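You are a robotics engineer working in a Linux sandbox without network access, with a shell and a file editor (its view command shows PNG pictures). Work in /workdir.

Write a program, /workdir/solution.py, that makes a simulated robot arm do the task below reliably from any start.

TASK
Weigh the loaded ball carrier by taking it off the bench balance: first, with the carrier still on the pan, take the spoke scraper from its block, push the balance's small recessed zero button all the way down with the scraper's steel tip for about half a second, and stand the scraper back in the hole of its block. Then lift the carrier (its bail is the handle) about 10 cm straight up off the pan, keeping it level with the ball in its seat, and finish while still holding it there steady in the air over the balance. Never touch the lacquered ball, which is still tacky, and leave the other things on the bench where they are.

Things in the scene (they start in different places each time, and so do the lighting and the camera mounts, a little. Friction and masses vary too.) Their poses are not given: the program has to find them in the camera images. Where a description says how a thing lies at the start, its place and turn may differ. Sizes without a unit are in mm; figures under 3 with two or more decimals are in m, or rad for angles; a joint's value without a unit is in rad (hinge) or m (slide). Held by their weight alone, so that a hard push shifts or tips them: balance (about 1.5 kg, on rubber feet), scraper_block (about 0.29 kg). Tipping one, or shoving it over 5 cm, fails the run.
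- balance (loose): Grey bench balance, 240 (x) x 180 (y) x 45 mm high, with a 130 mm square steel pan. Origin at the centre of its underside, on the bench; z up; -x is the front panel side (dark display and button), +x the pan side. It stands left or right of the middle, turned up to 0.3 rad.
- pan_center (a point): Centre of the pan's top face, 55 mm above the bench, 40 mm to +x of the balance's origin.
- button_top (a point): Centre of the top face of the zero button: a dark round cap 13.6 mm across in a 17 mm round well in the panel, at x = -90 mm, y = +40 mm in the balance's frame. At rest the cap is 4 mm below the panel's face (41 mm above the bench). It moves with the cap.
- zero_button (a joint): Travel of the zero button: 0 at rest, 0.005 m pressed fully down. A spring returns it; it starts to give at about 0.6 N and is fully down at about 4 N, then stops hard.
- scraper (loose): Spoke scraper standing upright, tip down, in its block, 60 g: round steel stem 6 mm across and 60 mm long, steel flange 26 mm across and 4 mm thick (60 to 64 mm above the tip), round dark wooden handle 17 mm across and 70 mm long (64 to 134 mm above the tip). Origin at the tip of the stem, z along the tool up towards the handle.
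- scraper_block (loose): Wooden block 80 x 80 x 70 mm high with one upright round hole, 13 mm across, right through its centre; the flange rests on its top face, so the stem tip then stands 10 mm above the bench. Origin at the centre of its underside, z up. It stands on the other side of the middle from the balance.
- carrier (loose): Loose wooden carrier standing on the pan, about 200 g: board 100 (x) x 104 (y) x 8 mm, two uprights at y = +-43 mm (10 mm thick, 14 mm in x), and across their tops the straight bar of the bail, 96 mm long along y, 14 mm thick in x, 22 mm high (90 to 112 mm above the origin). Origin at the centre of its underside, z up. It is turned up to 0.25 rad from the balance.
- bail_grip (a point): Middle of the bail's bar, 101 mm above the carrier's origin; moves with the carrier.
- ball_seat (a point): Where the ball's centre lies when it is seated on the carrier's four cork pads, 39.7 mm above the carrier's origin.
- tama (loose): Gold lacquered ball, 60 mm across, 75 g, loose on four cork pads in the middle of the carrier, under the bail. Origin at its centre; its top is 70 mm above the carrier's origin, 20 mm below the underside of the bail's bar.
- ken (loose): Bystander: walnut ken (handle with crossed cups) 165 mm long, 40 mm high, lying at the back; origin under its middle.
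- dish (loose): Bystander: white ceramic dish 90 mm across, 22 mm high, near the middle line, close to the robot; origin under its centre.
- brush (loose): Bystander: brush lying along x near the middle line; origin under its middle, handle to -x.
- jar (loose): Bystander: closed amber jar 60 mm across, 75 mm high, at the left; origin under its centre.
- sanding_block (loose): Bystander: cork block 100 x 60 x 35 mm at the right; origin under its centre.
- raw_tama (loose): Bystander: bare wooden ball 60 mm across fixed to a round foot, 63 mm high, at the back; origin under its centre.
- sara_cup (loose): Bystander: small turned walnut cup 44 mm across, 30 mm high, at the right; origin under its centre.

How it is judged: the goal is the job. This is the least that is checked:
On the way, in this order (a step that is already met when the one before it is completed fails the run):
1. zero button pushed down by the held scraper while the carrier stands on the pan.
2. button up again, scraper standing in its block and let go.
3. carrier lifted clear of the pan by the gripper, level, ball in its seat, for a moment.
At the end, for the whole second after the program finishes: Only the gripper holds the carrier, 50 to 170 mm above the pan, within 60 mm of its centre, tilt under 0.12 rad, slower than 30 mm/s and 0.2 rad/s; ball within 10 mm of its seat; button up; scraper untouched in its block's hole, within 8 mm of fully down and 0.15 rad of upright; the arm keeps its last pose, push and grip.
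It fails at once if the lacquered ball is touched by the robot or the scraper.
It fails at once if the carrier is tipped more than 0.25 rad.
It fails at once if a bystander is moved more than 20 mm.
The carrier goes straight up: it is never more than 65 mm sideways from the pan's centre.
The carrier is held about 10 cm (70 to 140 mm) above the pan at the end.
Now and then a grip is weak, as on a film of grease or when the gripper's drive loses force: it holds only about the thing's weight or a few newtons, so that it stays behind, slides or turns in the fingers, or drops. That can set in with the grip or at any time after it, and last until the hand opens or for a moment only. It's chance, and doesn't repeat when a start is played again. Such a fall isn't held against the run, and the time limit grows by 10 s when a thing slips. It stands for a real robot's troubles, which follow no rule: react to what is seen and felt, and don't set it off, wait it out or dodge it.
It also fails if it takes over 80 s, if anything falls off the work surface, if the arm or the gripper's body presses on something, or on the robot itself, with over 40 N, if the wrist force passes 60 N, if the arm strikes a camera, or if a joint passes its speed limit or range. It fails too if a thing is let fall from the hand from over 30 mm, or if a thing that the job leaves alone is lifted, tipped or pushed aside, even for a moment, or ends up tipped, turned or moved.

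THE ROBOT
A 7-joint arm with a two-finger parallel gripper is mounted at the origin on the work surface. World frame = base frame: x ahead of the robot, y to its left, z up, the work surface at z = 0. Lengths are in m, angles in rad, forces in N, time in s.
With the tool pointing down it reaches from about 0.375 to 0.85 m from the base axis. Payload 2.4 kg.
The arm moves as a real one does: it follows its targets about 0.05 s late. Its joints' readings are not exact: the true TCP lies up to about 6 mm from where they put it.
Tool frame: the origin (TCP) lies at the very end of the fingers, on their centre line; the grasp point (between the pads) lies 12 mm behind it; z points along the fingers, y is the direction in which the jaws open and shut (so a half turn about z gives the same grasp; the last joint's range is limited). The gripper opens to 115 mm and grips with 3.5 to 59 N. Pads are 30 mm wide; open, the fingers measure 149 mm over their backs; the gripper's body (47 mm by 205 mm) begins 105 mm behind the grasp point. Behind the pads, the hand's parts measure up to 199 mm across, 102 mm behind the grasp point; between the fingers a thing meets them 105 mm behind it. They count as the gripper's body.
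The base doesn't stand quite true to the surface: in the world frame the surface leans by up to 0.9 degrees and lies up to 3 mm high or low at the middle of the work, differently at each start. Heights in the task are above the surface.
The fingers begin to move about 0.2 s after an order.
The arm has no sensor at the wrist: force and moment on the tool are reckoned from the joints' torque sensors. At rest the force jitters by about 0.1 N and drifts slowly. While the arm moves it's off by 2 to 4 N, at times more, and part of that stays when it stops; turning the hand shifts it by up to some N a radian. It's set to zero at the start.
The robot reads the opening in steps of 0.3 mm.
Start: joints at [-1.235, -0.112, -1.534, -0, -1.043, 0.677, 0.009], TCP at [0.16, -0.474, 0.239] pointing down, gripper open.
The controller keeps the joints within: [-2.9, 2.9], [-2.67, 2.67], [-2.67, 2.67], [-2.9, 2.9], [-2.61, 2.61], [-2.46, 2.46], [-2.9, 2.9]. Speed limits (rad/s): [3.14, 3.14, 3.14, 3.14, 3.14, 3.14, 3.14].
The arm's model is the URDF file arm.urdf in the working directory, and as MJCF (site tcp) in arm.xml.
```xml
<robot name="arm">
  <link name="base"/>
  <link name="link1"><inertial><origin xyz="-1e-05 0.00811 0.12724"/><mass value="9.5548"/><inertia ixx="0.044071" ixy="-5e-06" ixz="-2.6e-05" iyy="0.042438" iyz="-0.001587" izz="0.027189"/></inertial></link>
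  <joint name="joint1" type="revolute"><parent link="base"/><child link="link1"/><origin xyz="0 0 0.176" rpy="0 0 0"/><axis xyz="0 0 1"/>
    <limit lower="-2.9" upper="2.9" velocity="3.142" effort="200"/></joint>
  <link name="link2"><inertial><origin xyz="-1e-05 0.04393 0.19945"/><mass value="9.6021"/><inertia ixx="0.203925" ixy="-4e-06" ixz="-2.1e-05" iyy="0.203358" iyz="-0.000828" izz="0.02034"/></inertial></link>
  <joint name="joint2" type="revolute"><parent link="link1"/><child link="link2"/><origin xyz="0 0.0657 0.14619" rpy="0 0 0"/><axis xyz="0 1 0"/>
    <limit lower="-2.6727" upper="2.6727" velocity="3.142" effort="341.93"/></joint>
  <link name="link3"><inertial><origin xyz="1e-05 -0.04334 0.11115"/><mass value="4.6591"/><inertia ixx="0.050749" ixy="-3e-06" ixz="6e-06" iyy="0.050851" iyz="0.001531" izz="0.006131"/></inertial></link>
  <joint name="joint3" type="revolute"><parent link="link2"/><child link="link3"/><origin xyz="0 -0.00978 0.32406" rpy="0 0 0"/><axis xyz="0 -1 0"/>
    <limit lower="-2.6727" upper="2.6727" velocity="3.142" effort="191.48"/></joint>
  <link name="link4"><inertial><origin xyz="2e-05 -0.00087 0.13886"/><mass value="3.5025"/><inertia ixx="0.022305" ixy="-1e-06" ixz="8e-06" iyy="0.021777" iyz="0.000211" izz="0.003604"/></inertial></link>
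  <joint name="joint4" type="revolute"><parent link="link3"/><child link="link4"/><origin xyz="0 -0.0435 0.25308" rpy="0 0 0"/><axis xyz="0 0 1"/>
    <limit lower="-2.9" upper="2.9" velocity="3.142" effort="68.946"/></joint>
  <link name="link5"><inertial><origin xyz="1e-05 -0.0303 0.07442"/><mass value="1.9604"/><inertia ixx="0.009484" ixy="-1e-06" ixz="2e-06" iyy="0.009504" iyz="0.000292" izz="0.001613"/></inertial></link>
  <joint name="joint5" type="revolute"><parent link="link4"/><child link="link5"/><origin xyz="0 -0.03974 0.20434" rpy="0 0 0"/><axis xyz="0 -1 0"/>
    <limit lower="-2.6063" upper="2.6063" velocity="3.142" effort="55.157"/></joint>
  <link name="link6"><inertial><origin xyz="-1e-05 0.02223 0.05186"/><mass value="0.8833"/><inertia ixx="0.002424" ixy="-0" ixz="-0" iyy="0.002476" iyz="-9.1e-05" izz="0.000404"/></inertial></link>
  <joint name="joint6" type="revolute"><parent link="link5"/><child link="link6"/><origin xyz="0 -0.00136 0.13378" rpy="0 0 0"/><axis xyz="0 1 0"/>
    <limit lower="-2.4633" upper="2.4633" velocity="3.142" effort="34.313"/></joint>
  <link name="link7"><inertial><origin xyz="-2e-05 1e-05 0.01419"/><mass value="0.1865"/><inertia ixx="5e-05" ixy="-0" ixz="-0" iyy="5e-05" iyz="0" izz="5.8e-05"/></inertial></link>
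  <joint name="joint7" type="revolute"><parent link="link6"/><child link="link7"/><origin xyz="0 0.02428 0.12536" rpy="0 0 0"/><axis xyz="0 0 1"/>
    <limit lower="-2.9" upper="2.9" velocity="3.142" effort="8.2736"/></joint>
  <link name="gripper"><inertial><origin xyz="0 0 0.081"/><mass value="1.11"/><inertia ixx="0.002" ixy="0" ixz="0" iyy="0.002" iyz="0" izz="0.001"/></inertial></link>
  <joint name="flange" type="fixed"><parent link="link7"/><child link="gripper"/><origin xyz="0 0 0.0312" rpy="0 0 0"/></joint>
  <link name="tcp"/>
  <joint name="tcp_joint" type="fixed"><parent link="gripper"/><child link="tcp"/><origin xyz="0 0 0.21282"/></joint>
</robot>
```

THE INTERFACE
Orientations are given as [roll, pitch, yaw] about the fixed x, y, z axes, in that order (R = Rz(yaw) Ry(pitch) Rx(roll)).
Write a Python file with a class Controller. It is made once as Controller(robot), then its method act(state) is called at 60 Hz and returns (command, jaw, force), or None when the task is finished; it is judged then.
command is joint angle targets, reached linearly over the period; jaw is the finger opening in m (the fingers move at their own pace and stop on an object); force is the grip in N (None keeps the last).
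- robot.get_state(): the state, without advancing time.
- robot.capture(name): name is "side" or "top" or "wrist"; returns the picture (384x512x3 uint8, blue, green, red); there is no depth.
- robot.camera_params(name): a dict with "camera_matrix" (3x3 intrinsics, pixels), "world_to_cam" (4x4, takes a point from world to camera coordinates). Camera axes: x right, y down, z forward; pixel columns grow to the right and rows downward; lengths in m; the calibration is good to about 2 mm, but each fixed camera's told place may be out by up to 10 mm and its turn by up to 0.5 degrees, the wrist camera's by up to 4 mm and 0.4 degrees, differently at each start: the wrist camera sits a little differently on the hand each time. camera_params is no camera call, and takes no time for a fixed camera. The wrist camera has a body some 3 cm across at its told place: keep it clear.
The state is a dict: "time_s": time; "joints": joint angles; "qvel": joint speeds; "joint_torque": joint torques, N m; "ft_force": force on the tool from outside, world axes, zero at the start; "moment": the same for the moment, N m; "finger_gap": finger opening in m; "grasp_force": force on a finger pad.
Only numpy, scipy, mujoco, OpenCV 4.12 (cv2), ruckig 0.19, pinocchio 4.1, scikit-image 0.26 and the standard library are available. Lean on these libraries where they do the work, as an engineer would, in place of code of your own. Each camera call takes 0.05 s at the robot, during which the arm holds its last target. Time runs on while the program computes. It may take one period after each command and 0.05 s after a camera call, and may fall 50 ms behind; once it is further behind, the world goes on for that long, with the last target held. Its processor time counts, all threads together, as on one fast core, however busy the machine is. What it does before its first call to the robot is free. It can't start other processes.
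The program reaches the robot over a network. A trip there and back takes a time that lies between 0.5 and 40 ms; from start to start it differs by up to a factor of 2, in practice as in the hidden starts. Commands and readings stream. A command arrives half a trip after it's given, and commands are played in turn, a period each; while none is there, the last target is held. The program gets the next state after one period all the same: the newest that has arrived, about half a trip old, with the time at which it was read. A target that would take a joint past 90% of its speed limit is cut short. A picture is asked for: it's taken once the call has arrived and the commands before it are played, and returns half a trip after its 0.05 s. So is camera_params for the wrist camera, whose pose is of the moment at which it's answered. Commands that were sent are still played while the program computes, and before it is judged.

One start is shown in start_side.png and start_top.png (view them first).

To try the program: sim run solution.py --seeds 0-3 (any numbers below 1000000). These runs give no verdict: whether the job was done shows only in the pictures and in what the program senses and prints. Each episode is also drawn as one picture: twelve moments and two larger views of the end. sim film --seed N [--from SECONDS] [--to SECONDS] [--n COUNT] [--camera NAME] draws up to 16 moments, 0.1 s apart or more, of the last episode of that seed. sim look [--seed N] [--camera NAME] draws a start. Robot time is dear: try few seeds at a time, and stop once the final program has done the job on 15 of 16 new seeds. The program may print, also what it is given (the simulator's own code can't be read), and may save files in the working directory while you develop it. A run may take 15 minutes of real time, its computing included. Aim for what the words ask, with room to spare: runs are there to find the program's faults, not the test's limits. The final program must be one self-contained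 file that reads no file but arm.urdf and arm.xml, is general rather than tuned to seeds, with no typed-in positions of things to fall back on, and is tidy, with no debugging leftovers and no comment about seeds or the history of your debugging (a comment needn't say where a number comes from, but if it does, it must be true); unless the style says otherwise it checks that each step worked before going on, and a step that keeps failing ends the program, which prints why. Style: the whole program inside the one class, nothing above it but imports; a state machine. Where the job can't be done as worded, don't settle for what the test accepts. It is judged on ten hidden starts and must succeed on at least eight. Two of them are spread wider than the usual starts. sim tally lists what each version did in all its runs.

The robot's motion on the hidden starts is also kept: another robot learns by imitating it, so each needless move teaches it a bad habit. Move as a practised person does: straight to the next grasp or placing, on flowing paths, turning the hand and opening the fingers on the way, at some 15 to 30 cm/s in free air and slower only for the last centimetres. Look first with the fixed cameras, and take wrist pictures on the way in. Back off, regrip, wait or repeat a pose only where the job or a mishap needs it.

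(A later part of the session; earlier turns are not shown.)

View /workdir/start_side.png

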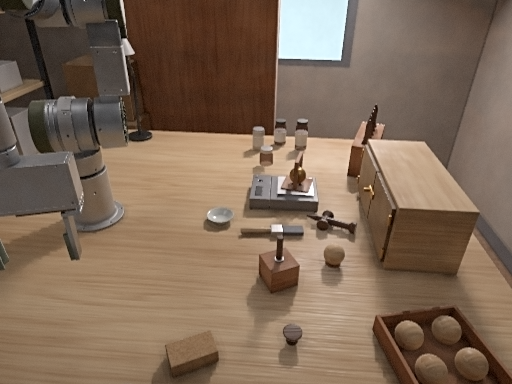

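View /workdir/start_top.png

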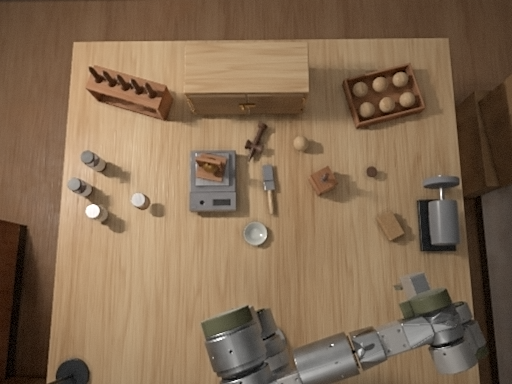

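```bash
cd /workdir && wc solution.py && sed -n 1,520p solution.py
```

```bash
cd /workdir && sed -n '521,$p' solution.py | head -c 29000
```

```text
 1175  7020 65716 solution.py
from collections import Counter, deque
from types import SimpleNamespace

import cv2
import mujoco
import numpy as np
import ruckig
from scipy.ndimage import gaussian_filter1d
from scipy.spatial.transform import Rotation


class Controller:
    """Zeroes the balance with the scraper, puts the scraper back and lifts the carrier.

    A state machine: each state is a generator that yields once per control period and
    returns the next state, or None to end. Poses are 4x4 matrices; units are m, rad, N, s.

    survey -> reach_scraper -> grip_scraper -> reach_button -> press_button -> reach_block
    -> stand_scraper -> reach_bail -> grip_bail -> lift_carrier -> hold_carrier.
    After a slip: find_fallen_scraper, grip_fallen_scraper, set_carrier_down.
    """

    PERIOD = 1 / 60
    TRIES = 5

    # Things on the bench, each in its own frame.
    BALANCE = (0.240, 0.180, 0.045)
    BUTTON, WELL_R = np.array([-0.090, 0.040, 0.045]), 0.0085  # the rim of the button's well
    BUTTON_DOWN = 0.009  # the pressed cap below that rim
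    DISPLAY, DISPLAY_CENTRE = (0.026, 0.070), (-0.090, -0.035)
    PAN, PAN_SIZE = np.array([0.040, 0.0, 0.055]), (0.130, 0.130)
    BLOCK, HOLE_R = (0.080, 0.080, 0.070), 0.0065
    BOARD = (0.100, 0.104, 0.008)
    BAR, BAR_TOP = (0.014, 0.096, 0.022), 0.112
    BALL_SEAT, BALL_R = np.array([0.0, 0.0, 0.0397]), 0.030
    STEM, FLANGE_TOP, LENGTH = 0.060, 0.064, 0.134  # above the scraper's tip
    STEM_R, FLANGE_R, HANDLE_R = 0.003, 0.013, 0.0085
    END_R, END = 0.0078, 0.131  # the rim of the handle's end as it shows in pictures

    # The finger pads as the wrist camera sees them.
    PAD_HALF, PAD_THICK, PAD_LENGTH = 0.0138, 0.009, 0.060
    GROOVE_HALF, GROOVE_DEPTH = 0.0106, 0.006

    # How the job is done.
    OPENING, EMPTY_GAP = 0.048, 0.008
    GRIP = 35.0
    SCRAPER_HOLD = 0.074  # fingertips above the scraper's tip
    LYING_HOLD = 0.106  # the same for a scraper that lies
    CARRIER_HOLD = 0.085  # fingertips above the carrier's underside
    TRAVEL_HEIGHT = 0.205
    SWING_HEIGHT = 0.300
    LIFT = 0.100
    PRESS_FORCE, PRESS_TIME = 9.0, 0.5
    FAST, BRISK, SLOW = 0.28, 0.18, 0.035
    ACCELERATION, JERK = 0.9, 6.0
    CORNER = 0.35  # time by which travel overlaps the rise before it
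    TURN_RADIUS = 0.2  # path length that a radian of turning counts for

    # Channels of a view's maps.
    LIGHT, WARMTH, REDNESS = 0, 1, 2

    def __init__(self, robot):
        self.robot = robot
        self.model = mujoco.MjModel.from_xml_path("arm.xml")
        self.data = mujoco.MjData(self.model)
        self.planner = ruckig.Ruckig(1)
        self.sensed, self.forces = None, deque(maxlen=12)
        self.joints, self.posture, self.jaw = None, None, 0.115
        self.clock, self.legs = 0.0, []
        self.base = self.target = self.goal = None  # tool pose before the queued legs, now, and after them
        self.quarter_turn = np.pi / 2
        self.overview = self.camera_matrix = self.tool_to_camera = None
        self.balance = self.carrier = self.block = self.scraper = None
        self.held = None  # pose in the tool frame of what the fingers hold
        self.lost_at = self.lying_hold = None
        self.zeroed = False
        self.tries = Counter()
        self.state = self._survey()

    def act(self, state):
        self.sensed = state
        self.forces.append(np.array(state["ft_force"]))
        while self.state is not None:
            try:
                next(self.state)
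            except StopIteration as ended:
                self.state = self._enter(ended.value)
            else:
                self._advance()
                if self._length(self._twist(self._tool(self.joints), self.target)) < 0.004:
                    return self.joints.copy(), self.jaw, self.GRIP
                self.state = self._give_up("the joints cannot follow the hand's path")
        return None

    def _enter(self, state):
        return None if state is None else state()

    def _say(self, text):
        print(f"{self.sensed['time_s']:.1f} s: {text}")

    def _retry(self, state, trouble):
        self.tries[trouble] += 1
        if self.tries[trouble] >= self.TRIES:
            return self._give_up(f"{trouble}, {self.TRIES} times now")
        self._say(trouble)
        return state

    def _give_up(self, reason):
        self._say(f"stopping: {reason}")

    # ------------------------------------------------------------------ states of the job

    def _survey(self):
        """Finds the things from above, and the wrist camera's place on the hand from the finger pads."""
        camera = self.robot.camera_params("top")
        self.overview = self._view(self.robot.capture("top"), camera["camera_matrix"], camera["world_to_cam"])
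        yaws = np.arange(-0.5, 0.51, 0.05)
        self.balance, greyness = self._find_balance(self.overview, (0.25, -0.55), (0.85, 0.55), 0.006, yaws)
        self.carrier = self._find_carrier(self.overview, self.balance, 0.004)
        block_found = self._spot_block()
        calibrated = self._calibrate_wrist()
        self.joints = self.posture = np.array(self.robot.get_state()["joints"])
        self.base = self.target = self.goal = self._tool(self.joints)
        yield
        if greyness < 0.08 or not block_found:
            return self._retry(self._survey, "the top camera does not show the balance and the block")
        if not calibrated:
            return self._retry(self._survey, "the wrist camera does not show the finger pads")

        # Use the hand the other way round where the last joint would run out of range.
        spots = ((self._apply(self.balance, self.BUTTON), self.balance), (self.carrier[:3, 3], self.carrier))
        if max(np.arctan2(spot[1], spot[0]) - self._yaw(thing) for spot, thing in spots) + np.pi / 2 > 2.72:
            self.quarter_turn = -np.pi / 2
        return self._reach_scraper

    def _reach_scraper(self):
        """Goes over the block and looks for the scraper in it."""
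        self.jaw, self.held = self.OPENING, None
        hand = self._hand_down(self.balance)
        leaning = -self.goal[2, 2] < np.cos(0.5)
        if leaning and not (yield from self._swing_to(self.block[:2, 3], hand)):
            return self._give_up("the hand cannot turn back to point down")
        self._travel(self._viewpoint(self.block[:2, 3], self.TRAVEL_HEIGHT, hand), hand)
        yield from self._follow()
        view = yield from self._wrist_view()
        if not self._see_block(view, 0.006):
            if self.scraper is None and self.tries["the wrist camera does not show the block"]:
                self._paint(self.overview, self.overview.hidden,
                            self._apply(self.block, self._corners((-0.05, 0.05), (-0.05, 0.05), (0.06,))), 0)
                if not self._spot_block():
                    return self._give_up("nothing else on the bench looks like the block")
            return self._retry(self._reach_scraper, "the wrist camera does not show the block")
        if self._see_standing_scraper(view):
            return self._reach_bail if self.zeroed else self._grip_scraper
        return self._retry(self._reach_scraper if self.lost_at is None else self._find_fallen_scraper,
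                           "the scraper is not in its block")

    def _grip_scraper(self):
        grasp = self.scraper[:3, 3] + [0, 0, self.SCRAPER_HOLD]
        self._approach(grasp, lined_up=0.085, slow=0.010)
        if not (yield from self._arrive_and_grip(2 * self.HANDLE_R)):
            yield from self._open()
            self._rise(self.TRAVEL_HEIGHT)
            return self._retry(self._reach_scraper, "the fingers missed the scraper's handle")
        view = yield from self._wrist_view()
        self.held = self._fit_gripped_scraper(self._from_tool(view), view.tool[2, 3] - self.scraper[2, 3])
        self._rise(self.block[2, 3] + self.TRAVEL_HEIGHT, gently=True)
        if (yield from self._follow(self._weak, early=self.CORNER)):
            self.lost_at = self.block[:2, 3].copy()
            yield from self._set_down(grasp[2], self.LENGTH - self.SCRAPER_HOLD)
            self._rise(self.TRAVEL_HEIGHT)
            return self._retry(self._reach_scraper, "the grip on the scraper gave way")
        return self._reach_button

    def _reach_button(self):
        """Carries the scraper round the carrier and looks at the button and at the scraper's tip."""
        hand = self._hand_down(self.balance)
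        button = self._apply(self.balance, self.BUTTON)
        self._travel(self._viewpoint(button[:2], button[2] + 0.135, hand, 0.012), hand, round_carrier=True)
        if (yield from self._follow(self._empty)):
            return self._scraper_lost()
        view = yield from self._wrist_view()
        self._see_held_scraper(view)
        if not self._see_balance(view):
            return self._retry(self._reach_button, "the wrist camera does not show the button")
        return self._press_button

    def _press_button(self):
        """Lowers the tip into the well, pushes by feel and checks where the tip has got to."""
        rim = self._apply(self.balance, self.BUTTON)
        hand = self._hand_for_upright()
        level = rim - hand @ self.held[:3, 3]
        self._approach(level + [0, 0, 0.007], lined_up=0.012, hand=hand)
        self._go(level, speed=self.SLOW, blend=0.25)
        touched = self._resistance(9.0)
        yield from self._follow(lambda: self._empty() or touched())

        # In a weak grip the scraper can slide up until its flange meets the fingertips.
        lowest = level[2] - self.BUTTON_DOWN - (self.held[2, 3] - self.FLANGE_TOP) - 0.008
        rest = np.median(self.forces, axis=0)[2]
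        pressed = 0.0
        while pressed < self.PRESS_TIME - 0.1 and self.goal[2, 3] > lowest and not self._empty():
            lacking = self.PRESS_FORCE - (self._force()[2] - rest)
            if pressed or lacking < 1.5:
                pressed += self.PERIOD
            self._nudge([0, 0, -self.PERIOD * np.clip(0.003 * lacking, -0.01, 0.016)])
            yield
        if self._empty():
            return self._scraper_lost()
        view = yield from self._wrist_view()
        self._see_held_scraper(view, pressing=True)
        balance, share = self._fit_balance(view, self.balance, self.carrier)
        offset = (self._apply(balance, self.BUTTON) if share > 0.65 else rim) - (view.tool @ self.held)[:3, 3]
        aside, depth = np.linalg.norm(offset[:2]), offset[2]
        in_well = depth > 0.7 * self.BUTTON_DOWN or (depth > 0.001 and aside < self.WELL_R - self.STEM_R - 0.0015)
        self._rise(rim[2] + 0.135, gently=True)
        if not (pressed and in_well):
            return self._retry(self._reach_button, "the button did not go all the way down")
        self._say(f"balance zeroed, the tip {1000 * depth:.1f} mm down the well and {1000 * aside:.1f} mm off centre")
        self.zeroed = True
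        return self._reach_block

    def _reach_block(self):
        """Carries the scraper over the block and looks at the hole and at the scraper's tip."""
        hand = self.goal[:3, :3]
        if self._slanted():
            self._go(self._apply(self.block, [0, 0, self.BLOCK[2] + 0.04]) - hand @ self.held[:3, 3])
        else:
            height = self.block[2, 3] + self.TRAVEL_HEIGHT
            self._travel(self._viewpoint(self.block[:2, 3], height, hand), hand, round_carrier=True)
        if (yield from self._follow(self._empty)):
            return self._scraper_lost()
        view = yield from self._wrist_view()
        self._see_held_scraper(view)
        if not self._see_block(view, 0.004 if self._slanted() else 0.0005):
            return self._retry(self._reach_block, "the wrist camera does not show the block")
        self._see_hole(view)
        return self._stand_scraper

    def _stand_scraper(self):
        """Feeds the stem into the hole, lets go and checks that the scraper stands."""
        hand = self._hand_for_upright()
        mouth = self._apply(self.block, [0, 0, self.BLOCK[2]]) - hand @ self.held[:3, 3]
        unsure, speed = (0.012, 0.02) if self._slanted() else (0.007, self.SLOW)
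        self._approach(mouth + [0, 0, unsure], lined_up=0.012, hand=hand)
        self._go(mouth - [0, 0, unsure], speed=speed, blend=0.25)
        self._go(mouth - [0, 0, self.STEM - 0.009], speed=0.11, blend=0.15)
        self._go(mouth - [0, 0, self.STEM - 0.001], speed=self.SLOW, blend=0.25)
        touched = self._resistance(6.0)
        yield from self._follow(lambda: self._empty() or touched())
        if self._empty():
            return self._scraper_lost()
        if mouth[2] - self._tool()[2, 3] < self.STEM - 0.025:
            yield from self._see_tip_on_block()
            self._rise(self._tool()[2, 3] + 0.02)
            yield from self._follow()
            return self._retry(self._stand_scraper, "the scraper did not enter the hole")

        upright = not self._slanted()
        self.lost_at = self.block[:2, 3].copy()
        yield from self._open()
        if upright and self.zeroed:
            view = yield from self._wrist_view()
            if self._see_standing_scraper(view):
                self._say("scraper back in its block")
                self._rise(self.TRAVEL_HEIGHT)
                return self._reach_bail
        if not upright:
            self._go(self.goal[:3, 3] - 0.04 * hand[:, 2], speed=self.BRISK)
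        self._rise(self.TRAVEL_HEIGHT)
        return self._reach_scraper

    def _reach_bail(self):
        """Goes over the carrier and looks at it."""
        self.jaw = self.OPENING
        hand = self._hand_down(self.carrier)
        self._travel(self._viewpoint(self.carrier[:2, 3], self.carrier[2, 3] + self.BAR_TOP + 0.04, hand), hand)
        yield from self._follow()
        view = yield from self._wrist_view()
        if not (self._see_balance(view) and self._see_carrier(view)):
            return self._retry(self._reach_bail, "the wrist camera does not show the carrier upright on the pan")
        if not self._ball_seated(view, self.carrier):
            return self._retry(self._reach_bail, "the ball is not seen in its seat")
        return self._grip_bail

    def _grip_bail(self):
        grasp = self._apply(self.carrier, [0, 0, self.CARRIER_HOLD])
        self._approach(grasp, lined_up=0.035, slow=0.010, hand=self._hand_down(self.carrier))
        if not (yield from self._arrive_and_grip(self.BAR[0])):
            yield from self._open()
            self._rise(grasp[2] + 0.06)
            return self._retry(self._reach_bail, "the fingers missed the bail")
        view = yield from self._wrist_view()
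        self.held = np.linalg.inv(view.tool) @ self._fit_board(view, self.carrier, 0.006)[0]
        return self._lift_carrier

    def _lift_carrier(self):
        self._rise(self.goal[2, 3] + self.LIFT, gently=True, speed=0.15)
        if (yield from self._follow(self._weak)):
            return self._retry(self._set_carrier_down, "the grip on the bail gave way")
        return self._hold_carrier

    def _hold_carrier(self):
        """Checks, as the arm settles, that the carrier hangs level and is not sliding."""
        hangs = []
        for _ in range(2):
            yield from self._wait(0.15, self._weak)
            view = yield from self._wrist_view()
            pose, share = self._fit_board(view, view.tool @ self.held, 0.012)
            shift = (np.linalg.inv(view.tool) @ pose - self.held)[:3, 3]
            hangs.append(shift[2])
            swing = np.linalg.norm(shift[:2]) / self.CARRIER_HOLD
            if self._weak() or share < 0.5 or swing > 0.06 or hangs[-1] > 0.006 or hangs[-1] - hangs[0] > 0.002:
                return self._retry(self._set_carrier_down, "the carrier slipped in the fingers")
        if not self._ball_seated(view, pose):
            return self._give_up("the ball is not seen in its seat, and it may not be touched")
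        height = pose[2, 3] - self._apply(self.balance, self.PAN)[2]
        self._say(f"done: carrier held {1000 * height:.0f} mm above the pan, swung by {swing:.3f} rad, ball in its seat")
        return None

    # ------------------------------------------------------------------ states after a slip

    def _set_carrier_down(self):
        """Puts the carrier back on the pan for a fresh grip."""
        height = self.carrier[2, 3] + self.CARRIER_HOLD
        yield from self._set_down(height, self.BAR_TOP - self.CARRIER_HOLD)
        self._rise(height + 0.06)
        return self._reach_bail

    def _scraper_lost(self):
        """Chooses where to look first for a scraper that has left the fingers."""
        self.lost_at = (self._tool() @ self.held)[:2, 3]
        over_block = np.linalg.norm(self.lost_at - self.block[:2, 3]) < 0.03
        self.jaw, self.held = self.OPENING, None
        self._rise(self.TRAVEL_HEIGHT)
        return self._retry(self._reach_scraper if over_block else self._find_fallen_scraper,
                           "the scraper slipped out of the fingers")

    def _find_fallen_scraper(self):
        """Looks from high up around the place where the scraper was lost."""
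        trouble = "the fallen scraper is not in sight"
        self.jaw = self.OPENING
        hand = self._hand_down(self.balance)
        place = self.lost_at + ((0, 0), (0, 0.12), (0, -0.12), (0.1, 0), (-0.1, 0))[self.tries[trouble]]
        spot = self._viewpoint(place, self.SWING_HEIGHT, hand, 0.05)[:2]
        if not (yield from self._swing_to(spot * max(1.0, 0.39 / np.linalg.norm(spot)), hand)):
            return self._retry(self._find_fallen_scraper, trouble)
        last, handle = None, [0, 0, self.LYING_HOLD]
        for _ in range(5):
            view = yield from self._wrist_view()
            self.scraper = self._find_lying_scraper(view, place)
            if self.scraper is None:
                return self._retry(self._find_fallen_scraper, trouble)
            if last is not None and np.linalg.norm(self._apply(self.scraper, handle) - last) < 0.004:
                self.lost_at = last[:2]
                if not self._choose_lying_hold(view):
                    return self._give_up("the fallen scraper lies too close to other things to be taken")
                return self._grip_fallen_scraper
            last = self._apply(self.scraper, handle)
        return self._retry(self._find_fallen_scraper, "the fallen scraper is still rolling")

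    def _grip_fallen_scraper(self):
        """Takes the lying scraper with the hand leaning over its handle, and turns it upright over the block."""
        handle = [0, 0, self.lying_hold]
        tipward = -self.scraper[:3, 2] * [1, 1, 0]
        level = Rotation.from_euler("xyz", [np.pi, 0, np.arctan2(-tipward[1], -tipward[0])])
        grasp = self._apply(self.scraper, handle)
        for lean in (0.75, 0.55, 0.35):
            hand = (level * Rotation.from_euler("y", -lean)).as_matrix()
            if self._hand_is_clear(grasp, hand, block=True) and (yield from self._swing_to(grasp[:2], hand, grasp)):
                break
        else:
            return self._give_up("the fallen scraper lies where the hand cannot safely take it")
        self.jaw = 0.030
        self._go(grasp + [0, 0, 0.06])
        yield from self._follow(self._resistance(10.0))
        view = yield from self._wrist_view()
        pose, share = self._fit_lying_scraper(view, self.scraper, 0.002)
        gripped = False
        if share > 0.5:
            self.scraper = pose
            grasp = self._apply(pose, handle)
            self._approach(grasp + [0, 0, 0.012], lined_up=0.015)
            self._go(grasp - [0, 0, 0.004], speed=0.015, blend=0.2)
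            if (yield from self._follow(self._resistance(6.0))):
                self._go([*self.goal[:2, 3], self._tool()[2, 3] + 0.001], speed=self.SLOW)
            gripped = yield from self._arrive_and_grip(2 * self.HANDLE_R)
        if not gripped:
            yield from self._open()
            self._rise(self.TRAVEL_HEIGHT)
            return self._retry(self._find_fallen_scraper, "the fingers missed the fallen scraper")

        seen = np.linalg.inv(self._tool()) @ self.scraper
        self.held = self._turned(seen[0, 3], seen[2, 3], np.arctan2(-seen[0, 2], -seen[2, 2]))
        self._rise(self.SWING_HEIGHT, gently=True)
        upright = self._hand_for_upright()
        stand = self._apply(self.block, [0, 0, self.BLOCK[2] - self.STEM])

        # Easiest for the arm is a heading that leaves the wrist at a middling distance from the base.
        hands = Rotation.from_euler("z", np.arange(12) * np.pi / 6).as_matrix() @ upright
        for hand in sorted(hands, key=lambda hand: abs(np.linalg.norm((stand - 0.37 * hand[:, 2])[:2]) - 0.45)):
            end = stand - hand @ self.held[:3, 3]
            if self._hand_is_clear(end, hand) and (yield from self._swing_to(end[:2], hand, end)):
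                return self._scraper_lost() if self._empty() else self._reach_block
        return self._give_up("the hand cannot turn the fallen scraper upright over its block")

    # ------------------------------------------------------------------ fingers and touch

    def _arrive_and_grip(self, width):
        """Ends the queued descent, shutting the fingers as it ends. True if they stop on `width`."""
        blocked = self._resistance(12.0)
        if (yield from self._follow(blocked, early=0.15)):
            return False
        self.jaw = 0.0
        if (yield from self._follow(blocked)):
            return False
        gaps = deque(maxlen=4)
        for _ in range(round(1.5 / self.PERIOD)):
            yield
            gaps.append(self.sensed["finger_gap"])
            if len(gaps) == gaps.maxlen and np.ptp(gaps) < 0.0005 and gaps[-1] < 0.025:
                break
        return abs(gaps[-1] - width) < 0.003 and not self._weak()

    def _set_down(self, height, slack):
        """Lowers the hand to `height` and lets go of a thing that may have slid down by as much as `slack`."""
        if not self._empty():
            self._go([*self.goal[:2, 3], min(self.goal[2, 3], height + slack)], speed=self.BRISK)
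            self._go([*self.goal[:2, 3], height], speed=self.SLOW, blend=0.25)
            touched = self._resistance(8.0)
            yield from self._follow(lambda: self._empty() or touched())
        yield from self._open()

    def _open(self):
        self.jaw, self.held = self.OPENING, None
        yield from self._wait(1.5, lambda: self.sensed["finger_gap"] > 0.03)

    def _empty(self):
        return self.sensed["finger_gap"] < self.EMPTY_GAP

    def _weak(self):
        return self._empty() or self.sensed["grasp_force"] < 0.6 * self.GRIP

    def _force(self):
        return np.mean(list(self.forces)[-3:], axis=0)

    def _resistance(self, limit):
        """Makes a test for the tool being pushed up by `limit` more than it is now."""
        rest = np.mean(self.forces, axis=0)[2]
        return lambda: self._force()[2] - rest > limit

    def _turned(self, aside, reach, turn):
        """Pose in the tool frame of a gripped scraper: its tip `aside` and `reach` beyond the fingertips."""
        return self._pose([aside, 0, reach], Rotation.from_euler("xy", [np.pi, turn]).as_matrix())

    def _slanted(self):
        return -self.held[2, 2] < np.cos(0.5)

    def _hand_for_upright(self):
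        """The nearest hand orientation that holds the scraper upright."""
        axis = self.goal[:3, :3] @ self.held[:3, 2]
        if axis[2] > np.cos(0.03):
            return self.goal[:3, :3]
        return Rotation.align_vectors([0, 0, 1], axis)[0].as_matrix() @ self.goal[:3, :3]

    def _hand_down(self, thing):
        """Fingers pointing down and shutting along the x axis of `thing`."""
        return Rotation.from_euler("xyz", [np.pi, 0, self._yaw(thing) + self.quarter_turn]).as_matrix()

    def _hand_is_clear(self, position, hand, block=False):
        """Whether fingers, body and camera stay in the work area, off the carrier and, if asked, the block."""
        camera = np.linalg.inv(self.tool_to_camera)[:3, 3]
        points = np.r_[self._corners((-0.015, 0.015), (-0.036, 0, 0.036), (0, -0.04, -0.08)),
                       self._corners((-0.025, 0.025), np.linspace(-0.105, 0.105, 7), (-0.115, -0.16, -0.21)),
                       camera + self._corners(*[(-0.025, 0.025)] * 3)] @ hand.T + position
        for thing, radius, height in [(self.carrier, 0.08, self.BAR_TOP)] + [(self.block, 0.06, self.BLOCK[2])] * block:
            local = points - thing[:3, 3]
            if np.any((np.hypot(local[:, 0], local[:, 1]) < radius) & (local[:, 2] < height + 0.01)):
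                return False
        return np.hypot(points[:, 0], points[:, 1]).max() < 0.85

    # ------------------------------------------------------------------ motion

    def _tool(self, joints=None):
        self.data.qpos[:] = self.sensed["joints"] if joints is None else joints
        mujoco.mj_kinematics(self.model, self.data)
        return self._pose(self.data.site_xpos[0], self.data.site_xmat[0].reshape(3, 3))

    def _solve_joints(self, pose, joints):
        """Damped least squares from nearby `joints`."""
        jacobian = np.zeros((6, 7))
        for _ in range(2):
            error = self._twist(self._tool(joints), pose)
            mujoco.mj_comPos(self.model, self.data)
            mujoco.mj_jacSite(self.model, self.data, jacobian[:3], jacobian[3:], 0)
            joints = joints + jacobian.T @ np.linalg.solve(jacobian @ jacobian.T + 1e-5 * np.eye(6), error)
        return np.clip(joints, self.model.jnt_range[:, 0] + 0.03, self.model.jnt_range[:, 1] - 0.03)

    def _advance(self):
        """Moves the target on by one period. Legs that overlap in time add up, which rounds the corners."""
        self.clock += self.PERIOD
        while self.legs and self.clock >= self.legs[0].end:
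            self.base = self._moved(self.base, self._progress(self.legs.pop(0), np.inf)[0])
        self.target = self.base
        for leg in self.legs:
            self.target = self._moved(self.target, self._progress(leg, self.clock)[0])
        self.joints = self._solve_joints(self.target, self.joints)

    @staticmethod
    def _progress(leg, time):
        """Displacement and velocity of a leg at `time`."""
        distance, speed, _ = leg.profile.at_time(np.clip(time - leg.start, 0, leg.profile.duration))
        return leg.direction * distance[0], leg.direction * speed[0]

    def _add_leg(self, twist, order, start):
        profile = ruckig.Trajectory(1)
        self.planner.calculate(order, profile)
        leg = SimpleNamespace(direction=twist / self._length(twist), profile=profile,
                              start=start, end=start + profile.duration)
        self.legs.append(leg)
```

```text
        self.goal = self._moved(self.goal, self._progress(leg, np.inf)[0])

    def _go(self, position, hand=None, speed=FAST, blend=0.0, acceleration=ACCELERATION):
        """Queues a straight leg that starts `blend` seconds before the earlier legs end."""
        twist = self._twist(self.goal, self._pose(position, self.goal[:3, :3] if hand is None else hand))
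        if self._length(twist) > 1e-5:
            order = ruckig.InputParameter(1)
            order.target_position = [self._length(twist)]
            order.max_velocity, order.max_acceleration, order.max_jerk = [speed], [acceleration], [self.JERK]
            self._add_leg(twist, order, max([self.clock] + [max(leg.end - blend, leg.start) for leg in self.legs]))

    def _nudge(self, shift):
        self.base = self.goal = self._moved(self.goal, [*shift, 0, 0, 0])

    def _brake(self):
        velocity = sum((self._progress(leg, self.clock)[1] for leg in self.legs), np.zeros(6))
        self.legs, self.base, self.goal = [], self.target, self.target
        if self._length(velocity) > 1e-3:
            order = ruckig.InputParameter(1)
            order.control_interface = ruckig.ControlInterface.Velocity
            order.current_velocity = [self._length(velocity)]
            order.max_acceleration, order.max_jerk = [2.0], [40.0]
            self._add_leg(velocity, order, self.clock)

    def _follow(self, stop=None, early=0.0):
        """Plays the queued legs until `early` before their end; brakes and returns True if `stop` comes true."""
        while any(leg.end - early > self.clock for leg in self.legs):
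            if stop is not None and stop():
                self._brake()
                yield from self._follow()
                return True
            yield
        return False

    def _wait(self, seconds, done):
        for _ in range(round(seconds / self.PERIOD)):
            if done():
                return
            yield

    def _rise(self, height, gently=False, speed=FAST):
        """Queues a vertical rise. A gentle start keeps the arm from straying sideways as its joints reverse."""
        if gently:
            self._go(self.goal[:3, 3] + [0, 0, 0.008], speed=self.SLOW)
        if height > self.goal[2, 3]:
            self._go([*self.goal[:2, 3], height], speed=speed, blend=0.2, acceleration=0.5 if gently else 0.9)

    def _approach(self, position, lined_up, slow=0.0, hand=None):
        """Queues a descent that is over `position` from `lined_up` above it, and slow for the last `slow`."""
        spare = max(0.0, self.goal[2, 3] - position[2] - lined_up)
        self._go([*position[:2], self.goal[2, 3]], hand, speed=self.BRISK)
        self._go(position + [0, 0, slow], speed=self.BRISK, blend=0.25 + spare / self.BRISK)
        self._go(position, speed=self.SLOW, blend=0.25)

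    def _travel(self, position, hand, round_carrier=False):
        """Queues the shortest way there that keeps off the robot's base and, if asked, the carrier."""
        start, end = self.goal[:2, 3], position[:2]
        vias = np.r_[[(start + end) / 2], np.mgrid[0.25:0.8:0.01, -0.5:0.5:0.01].reshape(2, -1).T]
        first, second = np.linalg.norm(vias - start, axis=1), np.linalg.norm(vias - end, axis=1)
        cost = first + second + 0.002 * np.abs(first - second)
        for centre, radius in [(np.zeros(2), 0.37)] + [(self.carrier[:2, 3], 0.10)] * round_carrier:
            for point in (start, end):
                along = vias - point
                share = np.clip(along @ (centre - point) / (np.sum(along ** 2, axis=1) + 1e-12), 0, 1)
                distance = np.linalg.norm(point + share[:, None] * along - centre, axis=1)
                cost += 10 * np.maximum(0, min(radius, np.linalg.norm(point - centre)) - distance)
        best, blend = cost.argmin(), self.CORNER
        if cost[best] < cost[0] - 0.01:
            whole = self._twist(self.goal, self._pose(position, hand))
            part = self._moved(self.goal, whole * first[best] / (first[best] + second[best]))
            self._go([*vias[best], part[2, 3]], part[:3, :3], blend=blend)
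            blend = self.FAST / self.ACCELERATION + self.ACCELERATION / self.JERK
        self._go(position, hand, blend=blend)

    def _swing_to(self, place, hand, then=None):
        """Turns the hand a long way, high up and in joint space, to end over `place`.

        Returns False, without moving, if the joints cannot get there, or from there straight on to `then`.
        """
        yield from self._follow()
        end = self._pose([*place, self.SWING_HEIGHT], hand)
        choices = []
        for last_joint in (-2.0, 0.0, 2.0):
            joints = self._trace(np.r_[np.arctan2(place[1], place[0]), self.posture[1:6], last_joint], end)
            if joints is not None and (then is None or self._trace(joints, self._pose(then, hand)) is not None):
                choices.append(joints)
        if not choices:
            return False
        self._rise(self.SWING_HEIGHT)
        yield from self._follow()
        order, profile = ruckig.InputParameter(7), ruckig.Trajectory(7)
        order.current_position = self.joints.tolist()
        order.target_position = min(choices, key=lambda joints: np.linalg.norm(joints - self.joints)).tolist()
        order.max_velocity = [0.5, 0.5, 0.6, 1.0, 1.0, 1.0, 1.8]
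        order.max_acceleration, order.max_jerk = [2.0] * 6 + [4.0], [15.0] * 7
        order.synchronization = ruckig.Synchronization.Phase
        ruckig.Ruckig(7).calculate(order, profile)
        path = [np.array(profile.at_time(time)[0]) for time in np.arange(0, profile.duration + self.PERIOD, self.PERIOD)]
        if min(self._tool(joints)[2, 3] for joints in path) < self.SWING_HEIGHT - 0.07:
            return False
        for self.joints in path:
            self.base = self.goal = self._tool(self.joints)
            yield
        return True

    def _trace(self, joints, end):
        """The joints after a straight move from `joints` to `end`; None if the arm cannot get there with ease."""
        start = self._tool(joints)
        twist = self._twist(start, end)
        for share in np.linspace(0, 1, 3 + int(self._length(twist) / 0.015))[1:]:
            joints = self._solve_joints(self._moved(start, share * twist), joints)
        missed = self._length(self._twist(self._tool(joints), end))
        spare = np.abs(self.model.jnt_range[:, 1]) - np.abs(joints)
        strain = np.abs(joints - self.posture)[[1, 2, 4, 5]].max()
        wrist_height = self.data.xpos[4:8, 2].min()
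        return joints if missed < 0.001 and spare.min() > 0.1 and strain < 1.15 and wrist_height > 0.17 else None

    @staticmethod
    def _viewpoint(place, height, hand, past=0.0):
        """Tool position over `place`, or a little `past` it so that the fingers hide less of it."""
        return np.r_[place + past * hand[:2, 0], height]

    # ------------------------------------------------------------------ looking

    def _spot_block(self):
        """Looks for the block in the top picture, on the other side of the middle from the balance."""
        side = -0.5 if self.balance[1, 3] > 0 else 0.0
        self.block, likeness = self._find_block(self.overview, (0.3, side), (0.8, side + 0.5), 0.005)
        return likeness > 0.5

    def _wrist_view(self):
        """A wrist picture in the world frame, with the hand masked out."""
        yield
        before = self.robot.get_state()
        image = self.robot.capture("wrist")
        after = self.robot.get_state()
        early = min(1.0, 0.05 / max(after["time_s"] - before["time_s"], 1e-3))  # taken 0.05 s before it returns
        tool = self._tool(early * np.array(before["joints"]) + (1 - early) * np.array(after["joints"]))
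        view = self._view(image, self.camera_matrix, self.tool_to_camera @ np.linalg.inv(tool))
        view.tool = tool
        inner, outer = np.sort([before["finger_gap"], after["finger_gap"]]) / 2
        for side in (-1, 1):
            finger = np.r_[self._corners((-0.015, 0.015), (side * inner, side * (outer + 0.016)), (0,)),
                           self._corners((-0.015, 0.015), (side * inner, side * (outer + 0.026)), (-0.11,))]
            self._paint(view, view.hidden, self._apply(tool, finger), 3)
        body = self._corners((-0.0245, 0.0245), (-0.1, 0.1), (-0.115, -0.16))
        self._paint(view, view.hidden, self._apply(tool, body), 4)
        return view

    def _calibrate_wrist(self):
        """Corrects the camera's told place on the hand so that the pads are seen where they are."""
        image = self.robot.capture("wrist")
        camera = self.robot.camera_params("wrist")
        state = self.robot.get_state()
        self.camera_matrix = camera["camera_matrix"]
        told = camera["world_to_cam"] @ self._tool(state["joints"])
        correction, share = self._fit_pads(self._view(image, self.camera_matrix, told), state["finger_gap"])
        self.tool_to_camera = told @ correction
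        return share > 0.6

    def _see_block(self, view, height_spread):
        pose, share = self._fit_block(view, self.block, height_spread) if self.held is not None else (None, 0.0)
        if share < 0.85:
            place = self.block[:2, 3]
            guess, _ = self._find_block(view, place - 0.1, place + 0.1, 0.003, self.block[2, 3])
            pose, share = max((pose, share), self._fit_block(view, guess, height_spread), key=lambda fit: fit[1])
        if share > 0.65:
            self.block = pose
        return share > 0.65

    def _see_hole(self, view):
        ring = self._ring(self.HOLE_R, self.BLOCK[2], count=8)
        pose, share = self._fit(view, self.block, ring, (0.002, 0.002, 1e-4, 1e-4, 1e-4, 1e-4), (-1, 0, 0),
                                signed=True, reaches=(3, 2))
        if share > 0.7:
            self.block = pose

    def _see_standing_scraper(self, view):
        guess = self.block @ self._frame([0, 0, self.BLOCK[2] - self.STEM])
        flange = self._facing_arc(view, guess, self.FLANGE_R, self.STEM + 0.002, 4.2, 8)
        guess, share = self._fit(view, guess, flange, (0.003, 0.003, 1e-4, 1e-4, 1e-4, 1e-4), (0, -1, 0), signed=True)
        edges = np.concatenate([flange, self._ring(self.END_R, self.END, count=8),
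                                self._rod(view, guess, self.HANDLE_R, 0.09, self.LENGTH)])
        self.scraper, rest = self._fit(view, guess, edges, (0.001, 0.001, 0.0005, 0.008, 0.008, 1e-4), (1, 0.5, 0),
                                       reaches=(3, 2))
        return share > 0.45 and rest > 0.55

    def _from_tool(self, view):
        """The same picture in the tool's frame, with nothing masked."""
        return SimpleNamespace(maps=view.maps, hidden=np.zeros_like(view.hidden), projection=view.projection @ view.tool,
                               eye=self._apply(np.linalg.inv(view.tool), view.eye))

    def _see_held_scraper(self, view, pressing=False):
        """Measures the scraper's pose in the fingers, and masks it out of the view."""
        local = self._from_tool(view)
        if self._slanted():
            pose, share = self._fit_slanted_scraper(local)
        else:
            pose, share = self._fit_hanging_scraper(local, pressing)
            if share > 0.5 and np.linalg.norm(pose[:3, 3] - self.held[:3, 3]) > 0.004:
                self._say("the scraper has shifted in the fingers")
        if share > 0.5:
            self.held = pose
        for part in self._scraper_hulls(view.tool @ self.held):
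            self._paint(view, view.hidden, part, 2)

    def _see_tip_on_block(self):
        """A tip that rests on the block is where its line of sight meets the block's top."""
        view = yield from self._wrist_view()
        if not self._slanted():
            self._see_held_scraper(view)
        self._see_block(view, 0.0005)
        sight = (view.tool @ self.held)[:3, 3] - view.eye
        tip = view.eye + sight * (self.block[2, 3] + self.BLOCK[2] - view.eye[2]) / sight[2]
        self.held[:3, 3] = self._apply(np.linalg.inv(view.tool), tip)

    def _see_balance(self, view):
        place, yaws = self.balance[:2, 3], self._yaw(self.balance) + np.arange(-0.09, 0.1, 0.03)
        guess, _ = self._find_balance(view, place - 0.2, place + 0.2, 0.004, yaws, self.balance[2, 3])
        carrier = self._find_carrier(view, guess, 0.003)
        pose, share = self._fit_balance(view, guess, carrier)
        if share > 0.65:
            self.balance, self.carrier = pose, carrier
            self.carrier[2, 3] = self._apply(pose, self.PAN)[2]
        return share > 0.65

    def _see_carrier(self, view):
        pose, share = self._fit_carrier(view, self.carrier)
        if share > 0.6:
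            self.carrier = pose
        return share > 0.6

    def _choose_lying_hold(self, view):
        """Picks the place along the lying scraper's handle with most room for the fingers. False if there is none."""
        level = np.cross([0, 0, 1], self.scraper[:3, 2])
        crowding = {}
        for hold in (self.LYING_HOLD, self.LYING_HOLD + 0.012, self.LYING_HOLD - 0.006):
            axis = self._apply(self.scraper, self._corners((0,), (0,), hold + np.linspace(-0.005, 0.03, 8)))
            across = np.linspace(0.015, 0.031, 5) * [[-1], [1]]
            pixels = self._project(view, axis + across[..., None, None] * level).reshape(2, -1, 2).astype(np.float32)
            colours = cv2.remap(view.maps, pixels, None, cv2.INTER_LINEAR, borderMode=cv2.BORDER_REPLICATE)
            odd = np.abs(colours - np.median(colours, axis=(0, 1))) > (np.inf, 0.2, 0.04)
            crowding[hold] = odd.any(2).mean(1).max()
        self.lying_hold = min(crowding, key=crowding.get)
        return crowding[self.lying_hold] < 0.3

    def _ball_seated(self, view, carrier):
        """Whether the ball's place is yellower than the board round it."""
        seat = self._apply(carrier, self.BALL_SEAT)
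        facing = self._pose(seat, Rotation.align_vectors(view.eye - seat, [0, 0, 1])[0].as_matrix())
        ball, board, bail = (np.zeros_like(view.hidden) for _ in range(3))
        self._paint(view, ball, self._apply(facing, self._ring(self.BALL_R - 0.003, 0.0)), 0)
        self._paint(view, board, self._apply(carrier, self._corners((-0.045, 0.045), (-0.045, 0.045), (0.008,))), 0)
        self._paint(view, bail, self._bail_hull(carrier), 1)
        yellowness = view.maps[..., self.WARMTH] - 2 * view.maps[..., self.REDNESS]
        seen = (view.hidden == 0) & (bail == 0)
        ball, board = yellowness[seen & (ball > 0)], yellowness[seen & (board > ball)]
        return min(len(ball), len(board)) > 20 and np.median(ball) - np.median(board) > 0.13

    # ------------------------------------------------------------------ rough search, by colour

    def _find_block(self, view, low, high, cell, z=0.0):
        plan, seen = self._plan_view(view, self.REDNESS, low, high, z + self.BLOCK[2] - 0.008, cell)
        plan = np.clip(plan - np.median(plan[seen]), -0.02, 0.1)
        place, yaw, likeness = self._find_rectangle(plan, seen, low, cell, (0.083, 0.083), np.arange(0, 1.55, 0.12),
                                                    rim=0.02, noise=0.008)
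        return self._frame([*place, z], yaw), likeness

    def _find_balance(self, view, low, high, cell, yaws, z=0.0):
        plan, seen = self._plan_view(view, self.WARMTH, low, high, z + self.BALANCE[2] - 0.005, cell)
        plan = np.clip(np.percentile(plan[seen], 75) - plan, 0, 0.45)
        place, yaw, contrast = self._find_rectangle(plan, seen, low, cell, self.BALANCE, yaws)
        return self._frame([*place, z], yaw), contrast

    def _find_carrier(self, view, balance, cell):
        pan = self._apply(balance, self.PAN)
        low, yaws = pan[:2] - 0.1, self._yaw(balance) + np.arange(-0.45, 0.46, 0.05)
        plan, seen = self._plan_view(view, self.WARMTH, low, low + 0.2, pan[2] + self.BOARD[2], cell)
        plan = np.clip(plan - np.percentile(plan[seen], 20), 0, 0.5)
        place, yaw, _ = self._find_rectangle(plan, seen, low, cell, self.BOARD, yaws)
        return self._frame([*place, pan[2]], yaw)

    def _find_lying_scraper(self, view, place):
        """Tries the likeliest dark red bars as the handle, on the bench or on the balance. A pose, or None."""
        bench, cell, low = (self.block[2, 3] + self.balance[2, 3]) / 2, 0.003, place - 0.27
        middle = (self.FLANGE_TOP + self.LENGTH) / 2
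        board = self._apply(self.carrier, self._corners((-0.055, 0.055), (-0.055, 0.055), (0,)))
        self._paint(view, view.hidden, np.r_[board, self._bail_hull(self.carrier)], 8)
        plan, seen = self._plan_view(view, self.REDNESS, low, place + 0.27, bench + 0.01, cell)
        plan = np.clip(plan - np.median(plan[seen]), 0, 0.1) * seen
        best, best_share = None, 0.62
        for _ in range(3):
            spot, yaw, likeness = self._find_rectangle(plan, seen, low, cell, (0.07, 0.017), np.arange(0, 3.1, 0.13),
                                                       rim=0.015, noise=0.015)
            if likeness < 0.55:
                break
            cv2.circle(plan, np.round((spot - low)[::-1] / cell).astype(int).tolist(), 7, 0, -1)
            on_bench = np.r_[spot, bench + 0.01]
            raised = on_bench + (view.eye - on_bench) * self.BALANCE[2] / (view.eye[2] - on_bench[2])
            on_balance = np.all(np.abs(self._apply(np.linalg.inv(self.balance), raised)) < np.r_[self.BALANCE[:2], 1] / 2)
            for turn in (yaw, yaw + np.pi):
                lying = Rotation.from_euler("yz", [np.pi / 2 + 0.06, turn]).as_matrix()  # resting on flange and handle
                guess = self._pose((raised if on_balance else on_bench) - middle * lying[:, 2], lying)
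                pose, share = self._fit_lying_scraper(view, guess, 0.002)
                ends = self._project(view, self._apply(pose, [(0, 0, self.STEM / 2), (0, 0, self.LENGTH)]))
                if share > best_share and np.all((ends > 0) & (ends < view.hidden.shape[::-1])):
                    best, best_share = pose, share
            if best is not None:
                break
        return best

    @staticmethod
    def _plan_view(view, channel, low, high, z, cell):
        """One channel laid onto the plane at height `z` (rows along x, columns along y), and where it is seen."""
        rows, cols = np.round((np.asarray(high) - low) / cell).astype(int).tolist()
        mapping = view.projection @ [[0, cell, low[0]], [cell, 0, low[1]], [0, 0, z], [0, 0, 1]]
        plan, hidden = (cv2.warpPerspective(layer, mapping, (cols, rows), borderValue=1,
                                            flags=cv2.INTER_LINEAR | cv2.WARP_INVERSE_MAP)
                        for layer in (cv2.extractChannel(view.maps, channel), view.hidden))
        return plan, hidden == 0

    @staticmethod
    def _find_rectangle(plan, seen, low, cell, size, yaws, rim=0.012, noise=None):
        """Best place in a plan view for a bright rectangle with a dark rim: (x, y), yaw, score.

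        The score is the contrast or, if the plan's `noise` is given, the correlation with that shape.
        """
        n = int((np.hypot(size[0], size[1]) / 2 + rim) / cell)
        x, y = np.mgrid[-n:n + 1, -n:n + 1] * cell
        total, share = (cv2.GaussianBlur(layer.astype(np.float32), (0, 0), 0.012 / cell) for layer in (plan * seen, seen))
        plan = np.where(seen, plan, total / (share + 0.01)).astype(np.float32)

        def filtered(layer, kernel):
            return cv2.filter2D(layer, -1, kernel.astype(np.float32), borderType=cv2.BORDER_CONSTANT)

        best = (None, 0.0, -np.inf)
        for yaw in yaws:
            u, v = x * np.cos(yaw) + y * np.sin(yaw), y * np.cos(yaw) - x * np.sin(yaw)
            outside = np.maximum(np.abs(u) - size[0] / 2, np.abs(v) - size[1] / 2)
            inner = np.clip(0.5 - outside / cell, 0, 1)
            outer = np.clip(0.5 - (outside - rim) / cell, 0, 1) - inner
            inner *= outside > -0.025
            inner, outer = inner / inner.sum(), outer / outer.sum()
            scores = filtered(plan, inner - outer)
            if noise is not None:
                window = (inner + outer) / 2
                scores /= 2 * np.sqrt(filtered(plan ** 2, window) - filtered(plan, window) ** 2 + noise ** 2)
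            _, score, _, (col, row) = cv2.minMaxLoc(scores)
            if score > best[2]:
                best = (np.asarray(low) + cell * np.array([row, col]), yaw, score)
        return best

    # ------------------------------------------------------------------ fine fits, by edges

    def _fit(self, view, pose, edges, spread, weights, hidden=None, signed=False, reaches=(5, 3, 2)):
        """Moves `pose` until its `edges` (pieces x 8 points x 3) lie on edges in the picture.

        `spread` is the likely error of `pose` (shift, then turn) and `weights` weighs the channels;
        if `signed`, their weighted sum must rise towards the inside of an outline. Each pass searches
        one of `reaches`, in pixels. Returns the pose and the share of visible pieces that match.
        """
        hidden = view.hidden if hidden is None else hidden
        rows, cols = hidden.shape
        stiffness = np.asarray(spread, float) ** -2
        shift, fitted, share = np.zeros(6), pose, 0.0
        for reach in reaches:
            points = self._apply(fitted, edges)
            pixels = self._project(view, points)
            u, v = np.round(pixels).astype(int).transpose(2, 0, 1)
            inside = (u > reach) & (u < cols - reach - 1) & (v > reach) & (v < rows - reach - 1)
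            seen = (inside & (hidden[v.clip(0, rows - 1), u.clip(0, cols - 1)] == 0)).all(1)
            if seen.sum() < 3:
                return pose, 0.0
            points, pixels = points[seen], pixels[seen]
            normals = self._normals(pixels)
            offsets, trust = self._nearest_edges(view, pixels, normals, reach, weights, signed)

            arms = points - fitted[:3, 3]
            moves = [np.broadcast_to(axis, arms.shape) for axis in np.eye(3)] + [np.cross(a, arms) for a in np.eye(3)]
            jacobian = np.stack([((self._project(view, points + 1e-5 * move) - pixels) * normals).sum(2).mean(1)
                                 for move in moves], 1) / 1e-5
            step = np.zeros(6)
            for scale in (reach, reach / 2, reach / 4, 0.5):
                weight = 4 * trust / (1 + ((offsets - jacobian @ step) / scale) ** 2)
                step = np.linalg.solve(jacobian.T * weight @ jacobian + np.diag(stiffness),
                                       jacobian.T @ (weight * offsets) - stiffness * shift)
            shift += step
            fitted = self._moved(pose, shift)
            share = np.mean((np.abs(offsets - jacobian @ step) < 1) & (trust > 0.3))
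        return fitted, share

    @staticmethod
    def _nearest_edges(view, pixels, normals, reach, weights, signed):
        """For each piece, the offset along its normal of the strongest nearby edge, and how far to trust it."""
        steps = np.arange(-reach - 3, reach + 3.1, 0.5)
        grid = (pixels[:, :, None] + steps[:, None] * normals[:, :, None]).astype(np.float32)
        profile = cv2.remap(view.maps, grid.reshape(-1, len(steps), 2), None, cv2.INTER_LINEAR)
        profile = profile.reshape(len(pixels), -1, len(steps), 3).mean(1)
        slope = 2 * gaussian_filter1d(profile, 2.0 if signed else 0.7, axis=1, order=1)[:, 5:-5] * weights
        slope = slope.sum(2).clip(0) if signed else np.linalg.norm(slope, axis=2)
        peak = (slope[:, 1:-1] >= slope[:, :-2]) & (slope[:, 1:-1] >= slope[:, 2:])
        best = (slope[:, 1:-1] * peak * np.exp(-0.5 * (steps[6:-6] / reach) ** 2)).argmax(1)
        piece = np.arange(len(best))
        before, top, after = (slope[piece, best + k] for k in range(3))
        offsets = steps[best + 6] + 0.25 * ((after - before) / (2 * top - before - after + 1e-9)).clip(-1, 1)
        return offsets, np.clip(top / 0.05, 0, 1) ** 2 * peak[piece, best]

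    def _fit_pads(self, view, gap):
        """The hand's apparent pose in a view whose frame is the tool's."""
        half, groove, margin = self.PAD_HALF, self.GROOVE_HALF, 16
        pads, edges = np.zeros_like(view.hidden), []
        for side in (-1, 1):
            face, root, back = side * (gap / 2 + np.array([0, self.GROOVE_DEPTH, self.PAD_THICK]))
            self._paint(view, pads, self._corners((-half, half), (face, back), (0, -self.PAD_LENGTH)), 0)
            edges += [self._line((-half, back, 0), (-half, face, 0), 0.004),
                      self._line((0, root, 0), (groove, face, 0), 0.003)]
            if side > 0:  # these edges glint on the pad that is nearer to the camera
                edges += [self._line((-groove, face, 0), (0, root, 0), 0.004),
                          self._line((half, face, 0), (half, face, -0.05), 0.012)]
        x, y, w, h = cv2.boundingRect(cv2.dilate(pads, np.ones((11, 11), np.uint8)))
        around = -view.maps[y - margin:y + h + margin, x - margin:x + w + margin, self.WARMTH]
        match = cv2.matchTemplate(around, pads[y:y + h, x:x + w].astype(np.float32), cv2.TM_CCOEFF)
        middle = np.array([0, 0, -self.PAD_LENGTH / 2])
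        per_metre = (self._project(view, middle + 1e-3 * np.eye(3)[:2]) - self._project(view, middle)).T / 1e-3
        guess = self._frame([*np.linalg.solve(per_metre, np.array(cv2.minMaxLoc(match)[3]) - margin), 0])
        return self._fit(view, guess, np.concatenate(edges), [0.004] * 6, (1, 0.3, 0))

    def _fit_block(self, view, guess, height_spread):
        hidden = view.hidden.copy()
        if self.held is None:
            standing = guess @ self._frame([0, 0, self.BLOCK[2] - self.STEM])
            self._paint(view, hidden, self._scraper_hulls(standing)[1], 3)
        return self._fit(view, guess, self._outline(view, guess, self.BLOCK),
                         (0.01, 0.01, height_spread, 0.008, 0.008, 0.1), (0, 0, 8), hidden,
                         signed=True, reaches=(9, 5, 3, 2))

    def _fit_balance(self, view, guess, carrier):
        hidden = view.hidden.copy()
        self._paint(view, hidden, self._bail_hull(carrier), 6)
        x, y, z = -self.BALANCE[0] / 2, self.BALANCE[1] / 2, self.BALANCE[2]
        edges = np.concatenate([self._line((x, -y, z), (x, y, z)),
                                self._line((x, -y, z), (x / 2, -y, z), 0.01),
                                self._line((x, y, z), (x / 2, y, z), 0.01),
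                                self._rectangle(self.PAN_SIZE, self.PAN[2], self.PAN[:2]),
                                self._rectangle(self.DISPLAY, z, self.DISPLAY_CENTRE),
                                self._ring(self.WELL_R, z, self.BUTTON[:2], count=6)])
        return self._fit(view, guess, edges, (0.01, 0.01, 0.01, 0.008, 0.008, 0.1), (1, 0.5, 0), hidden,
                         reaches=(8, 5, 3, 2))

    def _board_edges(self, view, carrier):
        edges = self._outline(view, carrier, self.BOARD)
        return edges[np.abs(edges[:, :, 0]).min(1) > 0.01]  # those that the bail does not cover

    def _fit_board(self, view, guess, height_spread):
        return self._fit(view, guess, self._board_edges(view, guess), (0.006, 0.006, height_spread, 0.004, 0.004, 0.05),
                         (0, 1, 0), signed=True, reaches=(10, 6, 3))

    def _fit_carrier(self, view, guess):
        """The carrier standing on the pan, whose height is known."""
        guess, _ = self._fit_board(view, guess, 0.0005)
        edges = np.concatenate([self._board_edges(view, guess), self._rectangle(self.BAR, self.BAR_TOP, piece=0.012)])
        return self._fit(view, guess, edges, (0.003, 0.003, 0.0005, 0.008, 0.008, 0.03), (1, 1, 0), reaches=(3, 2, 2))

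    def _side_edges(self, view, pose):
        """The scraper seen from the side: its long edges, and those across it at tip, flange and handle's end."""
        eye = self._apply(np.linalg.inv(pose), view.eye)
        along = [self._rod(view, pose, self.STEM_R, 0.0, self.STEM - 0.008, 0.012),
                 self._rod(view, pose, self.HANDLE_R, self.FLANGE_TOP + 0.008, self.LENGTH, 0.012)]
        across = []
        for radius, z, outward, count in ((self.STEM_R, 0.0, -1, 2), (self.FLANGE_R, self.STEM, -1, 4),
                                          (self.FLANGE_R, self.FLANGE_TOP, 1, 4), (self.END_R, self.END, 1, 3)):
            far_side = outward * (eye[2] - z) > 0  # where the face shows, its far rim is the outline
            across.append(self._facing_arc(view, pose, -radius if far_side else radius, z, 2.4, count))
        return np.concatenate(along), across

    def _fit_lying_scraper(self, view, guess, height_spread):
        """The best fit from starts that are scattered round `guess`."""
        along, across = self._side_edges(view, guess)
        middle = self._frame([0, 0, self.LYING_HOLD])
        edges = np.concatenate([along] + across) - middle[:3, 3]
        starts = np.r_[np.zeros((1, 6)), np.random.default_rng(0).normal(size=(20, 6))] * (0.004, 0.004, 0, 0, 0, 0.06)
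```

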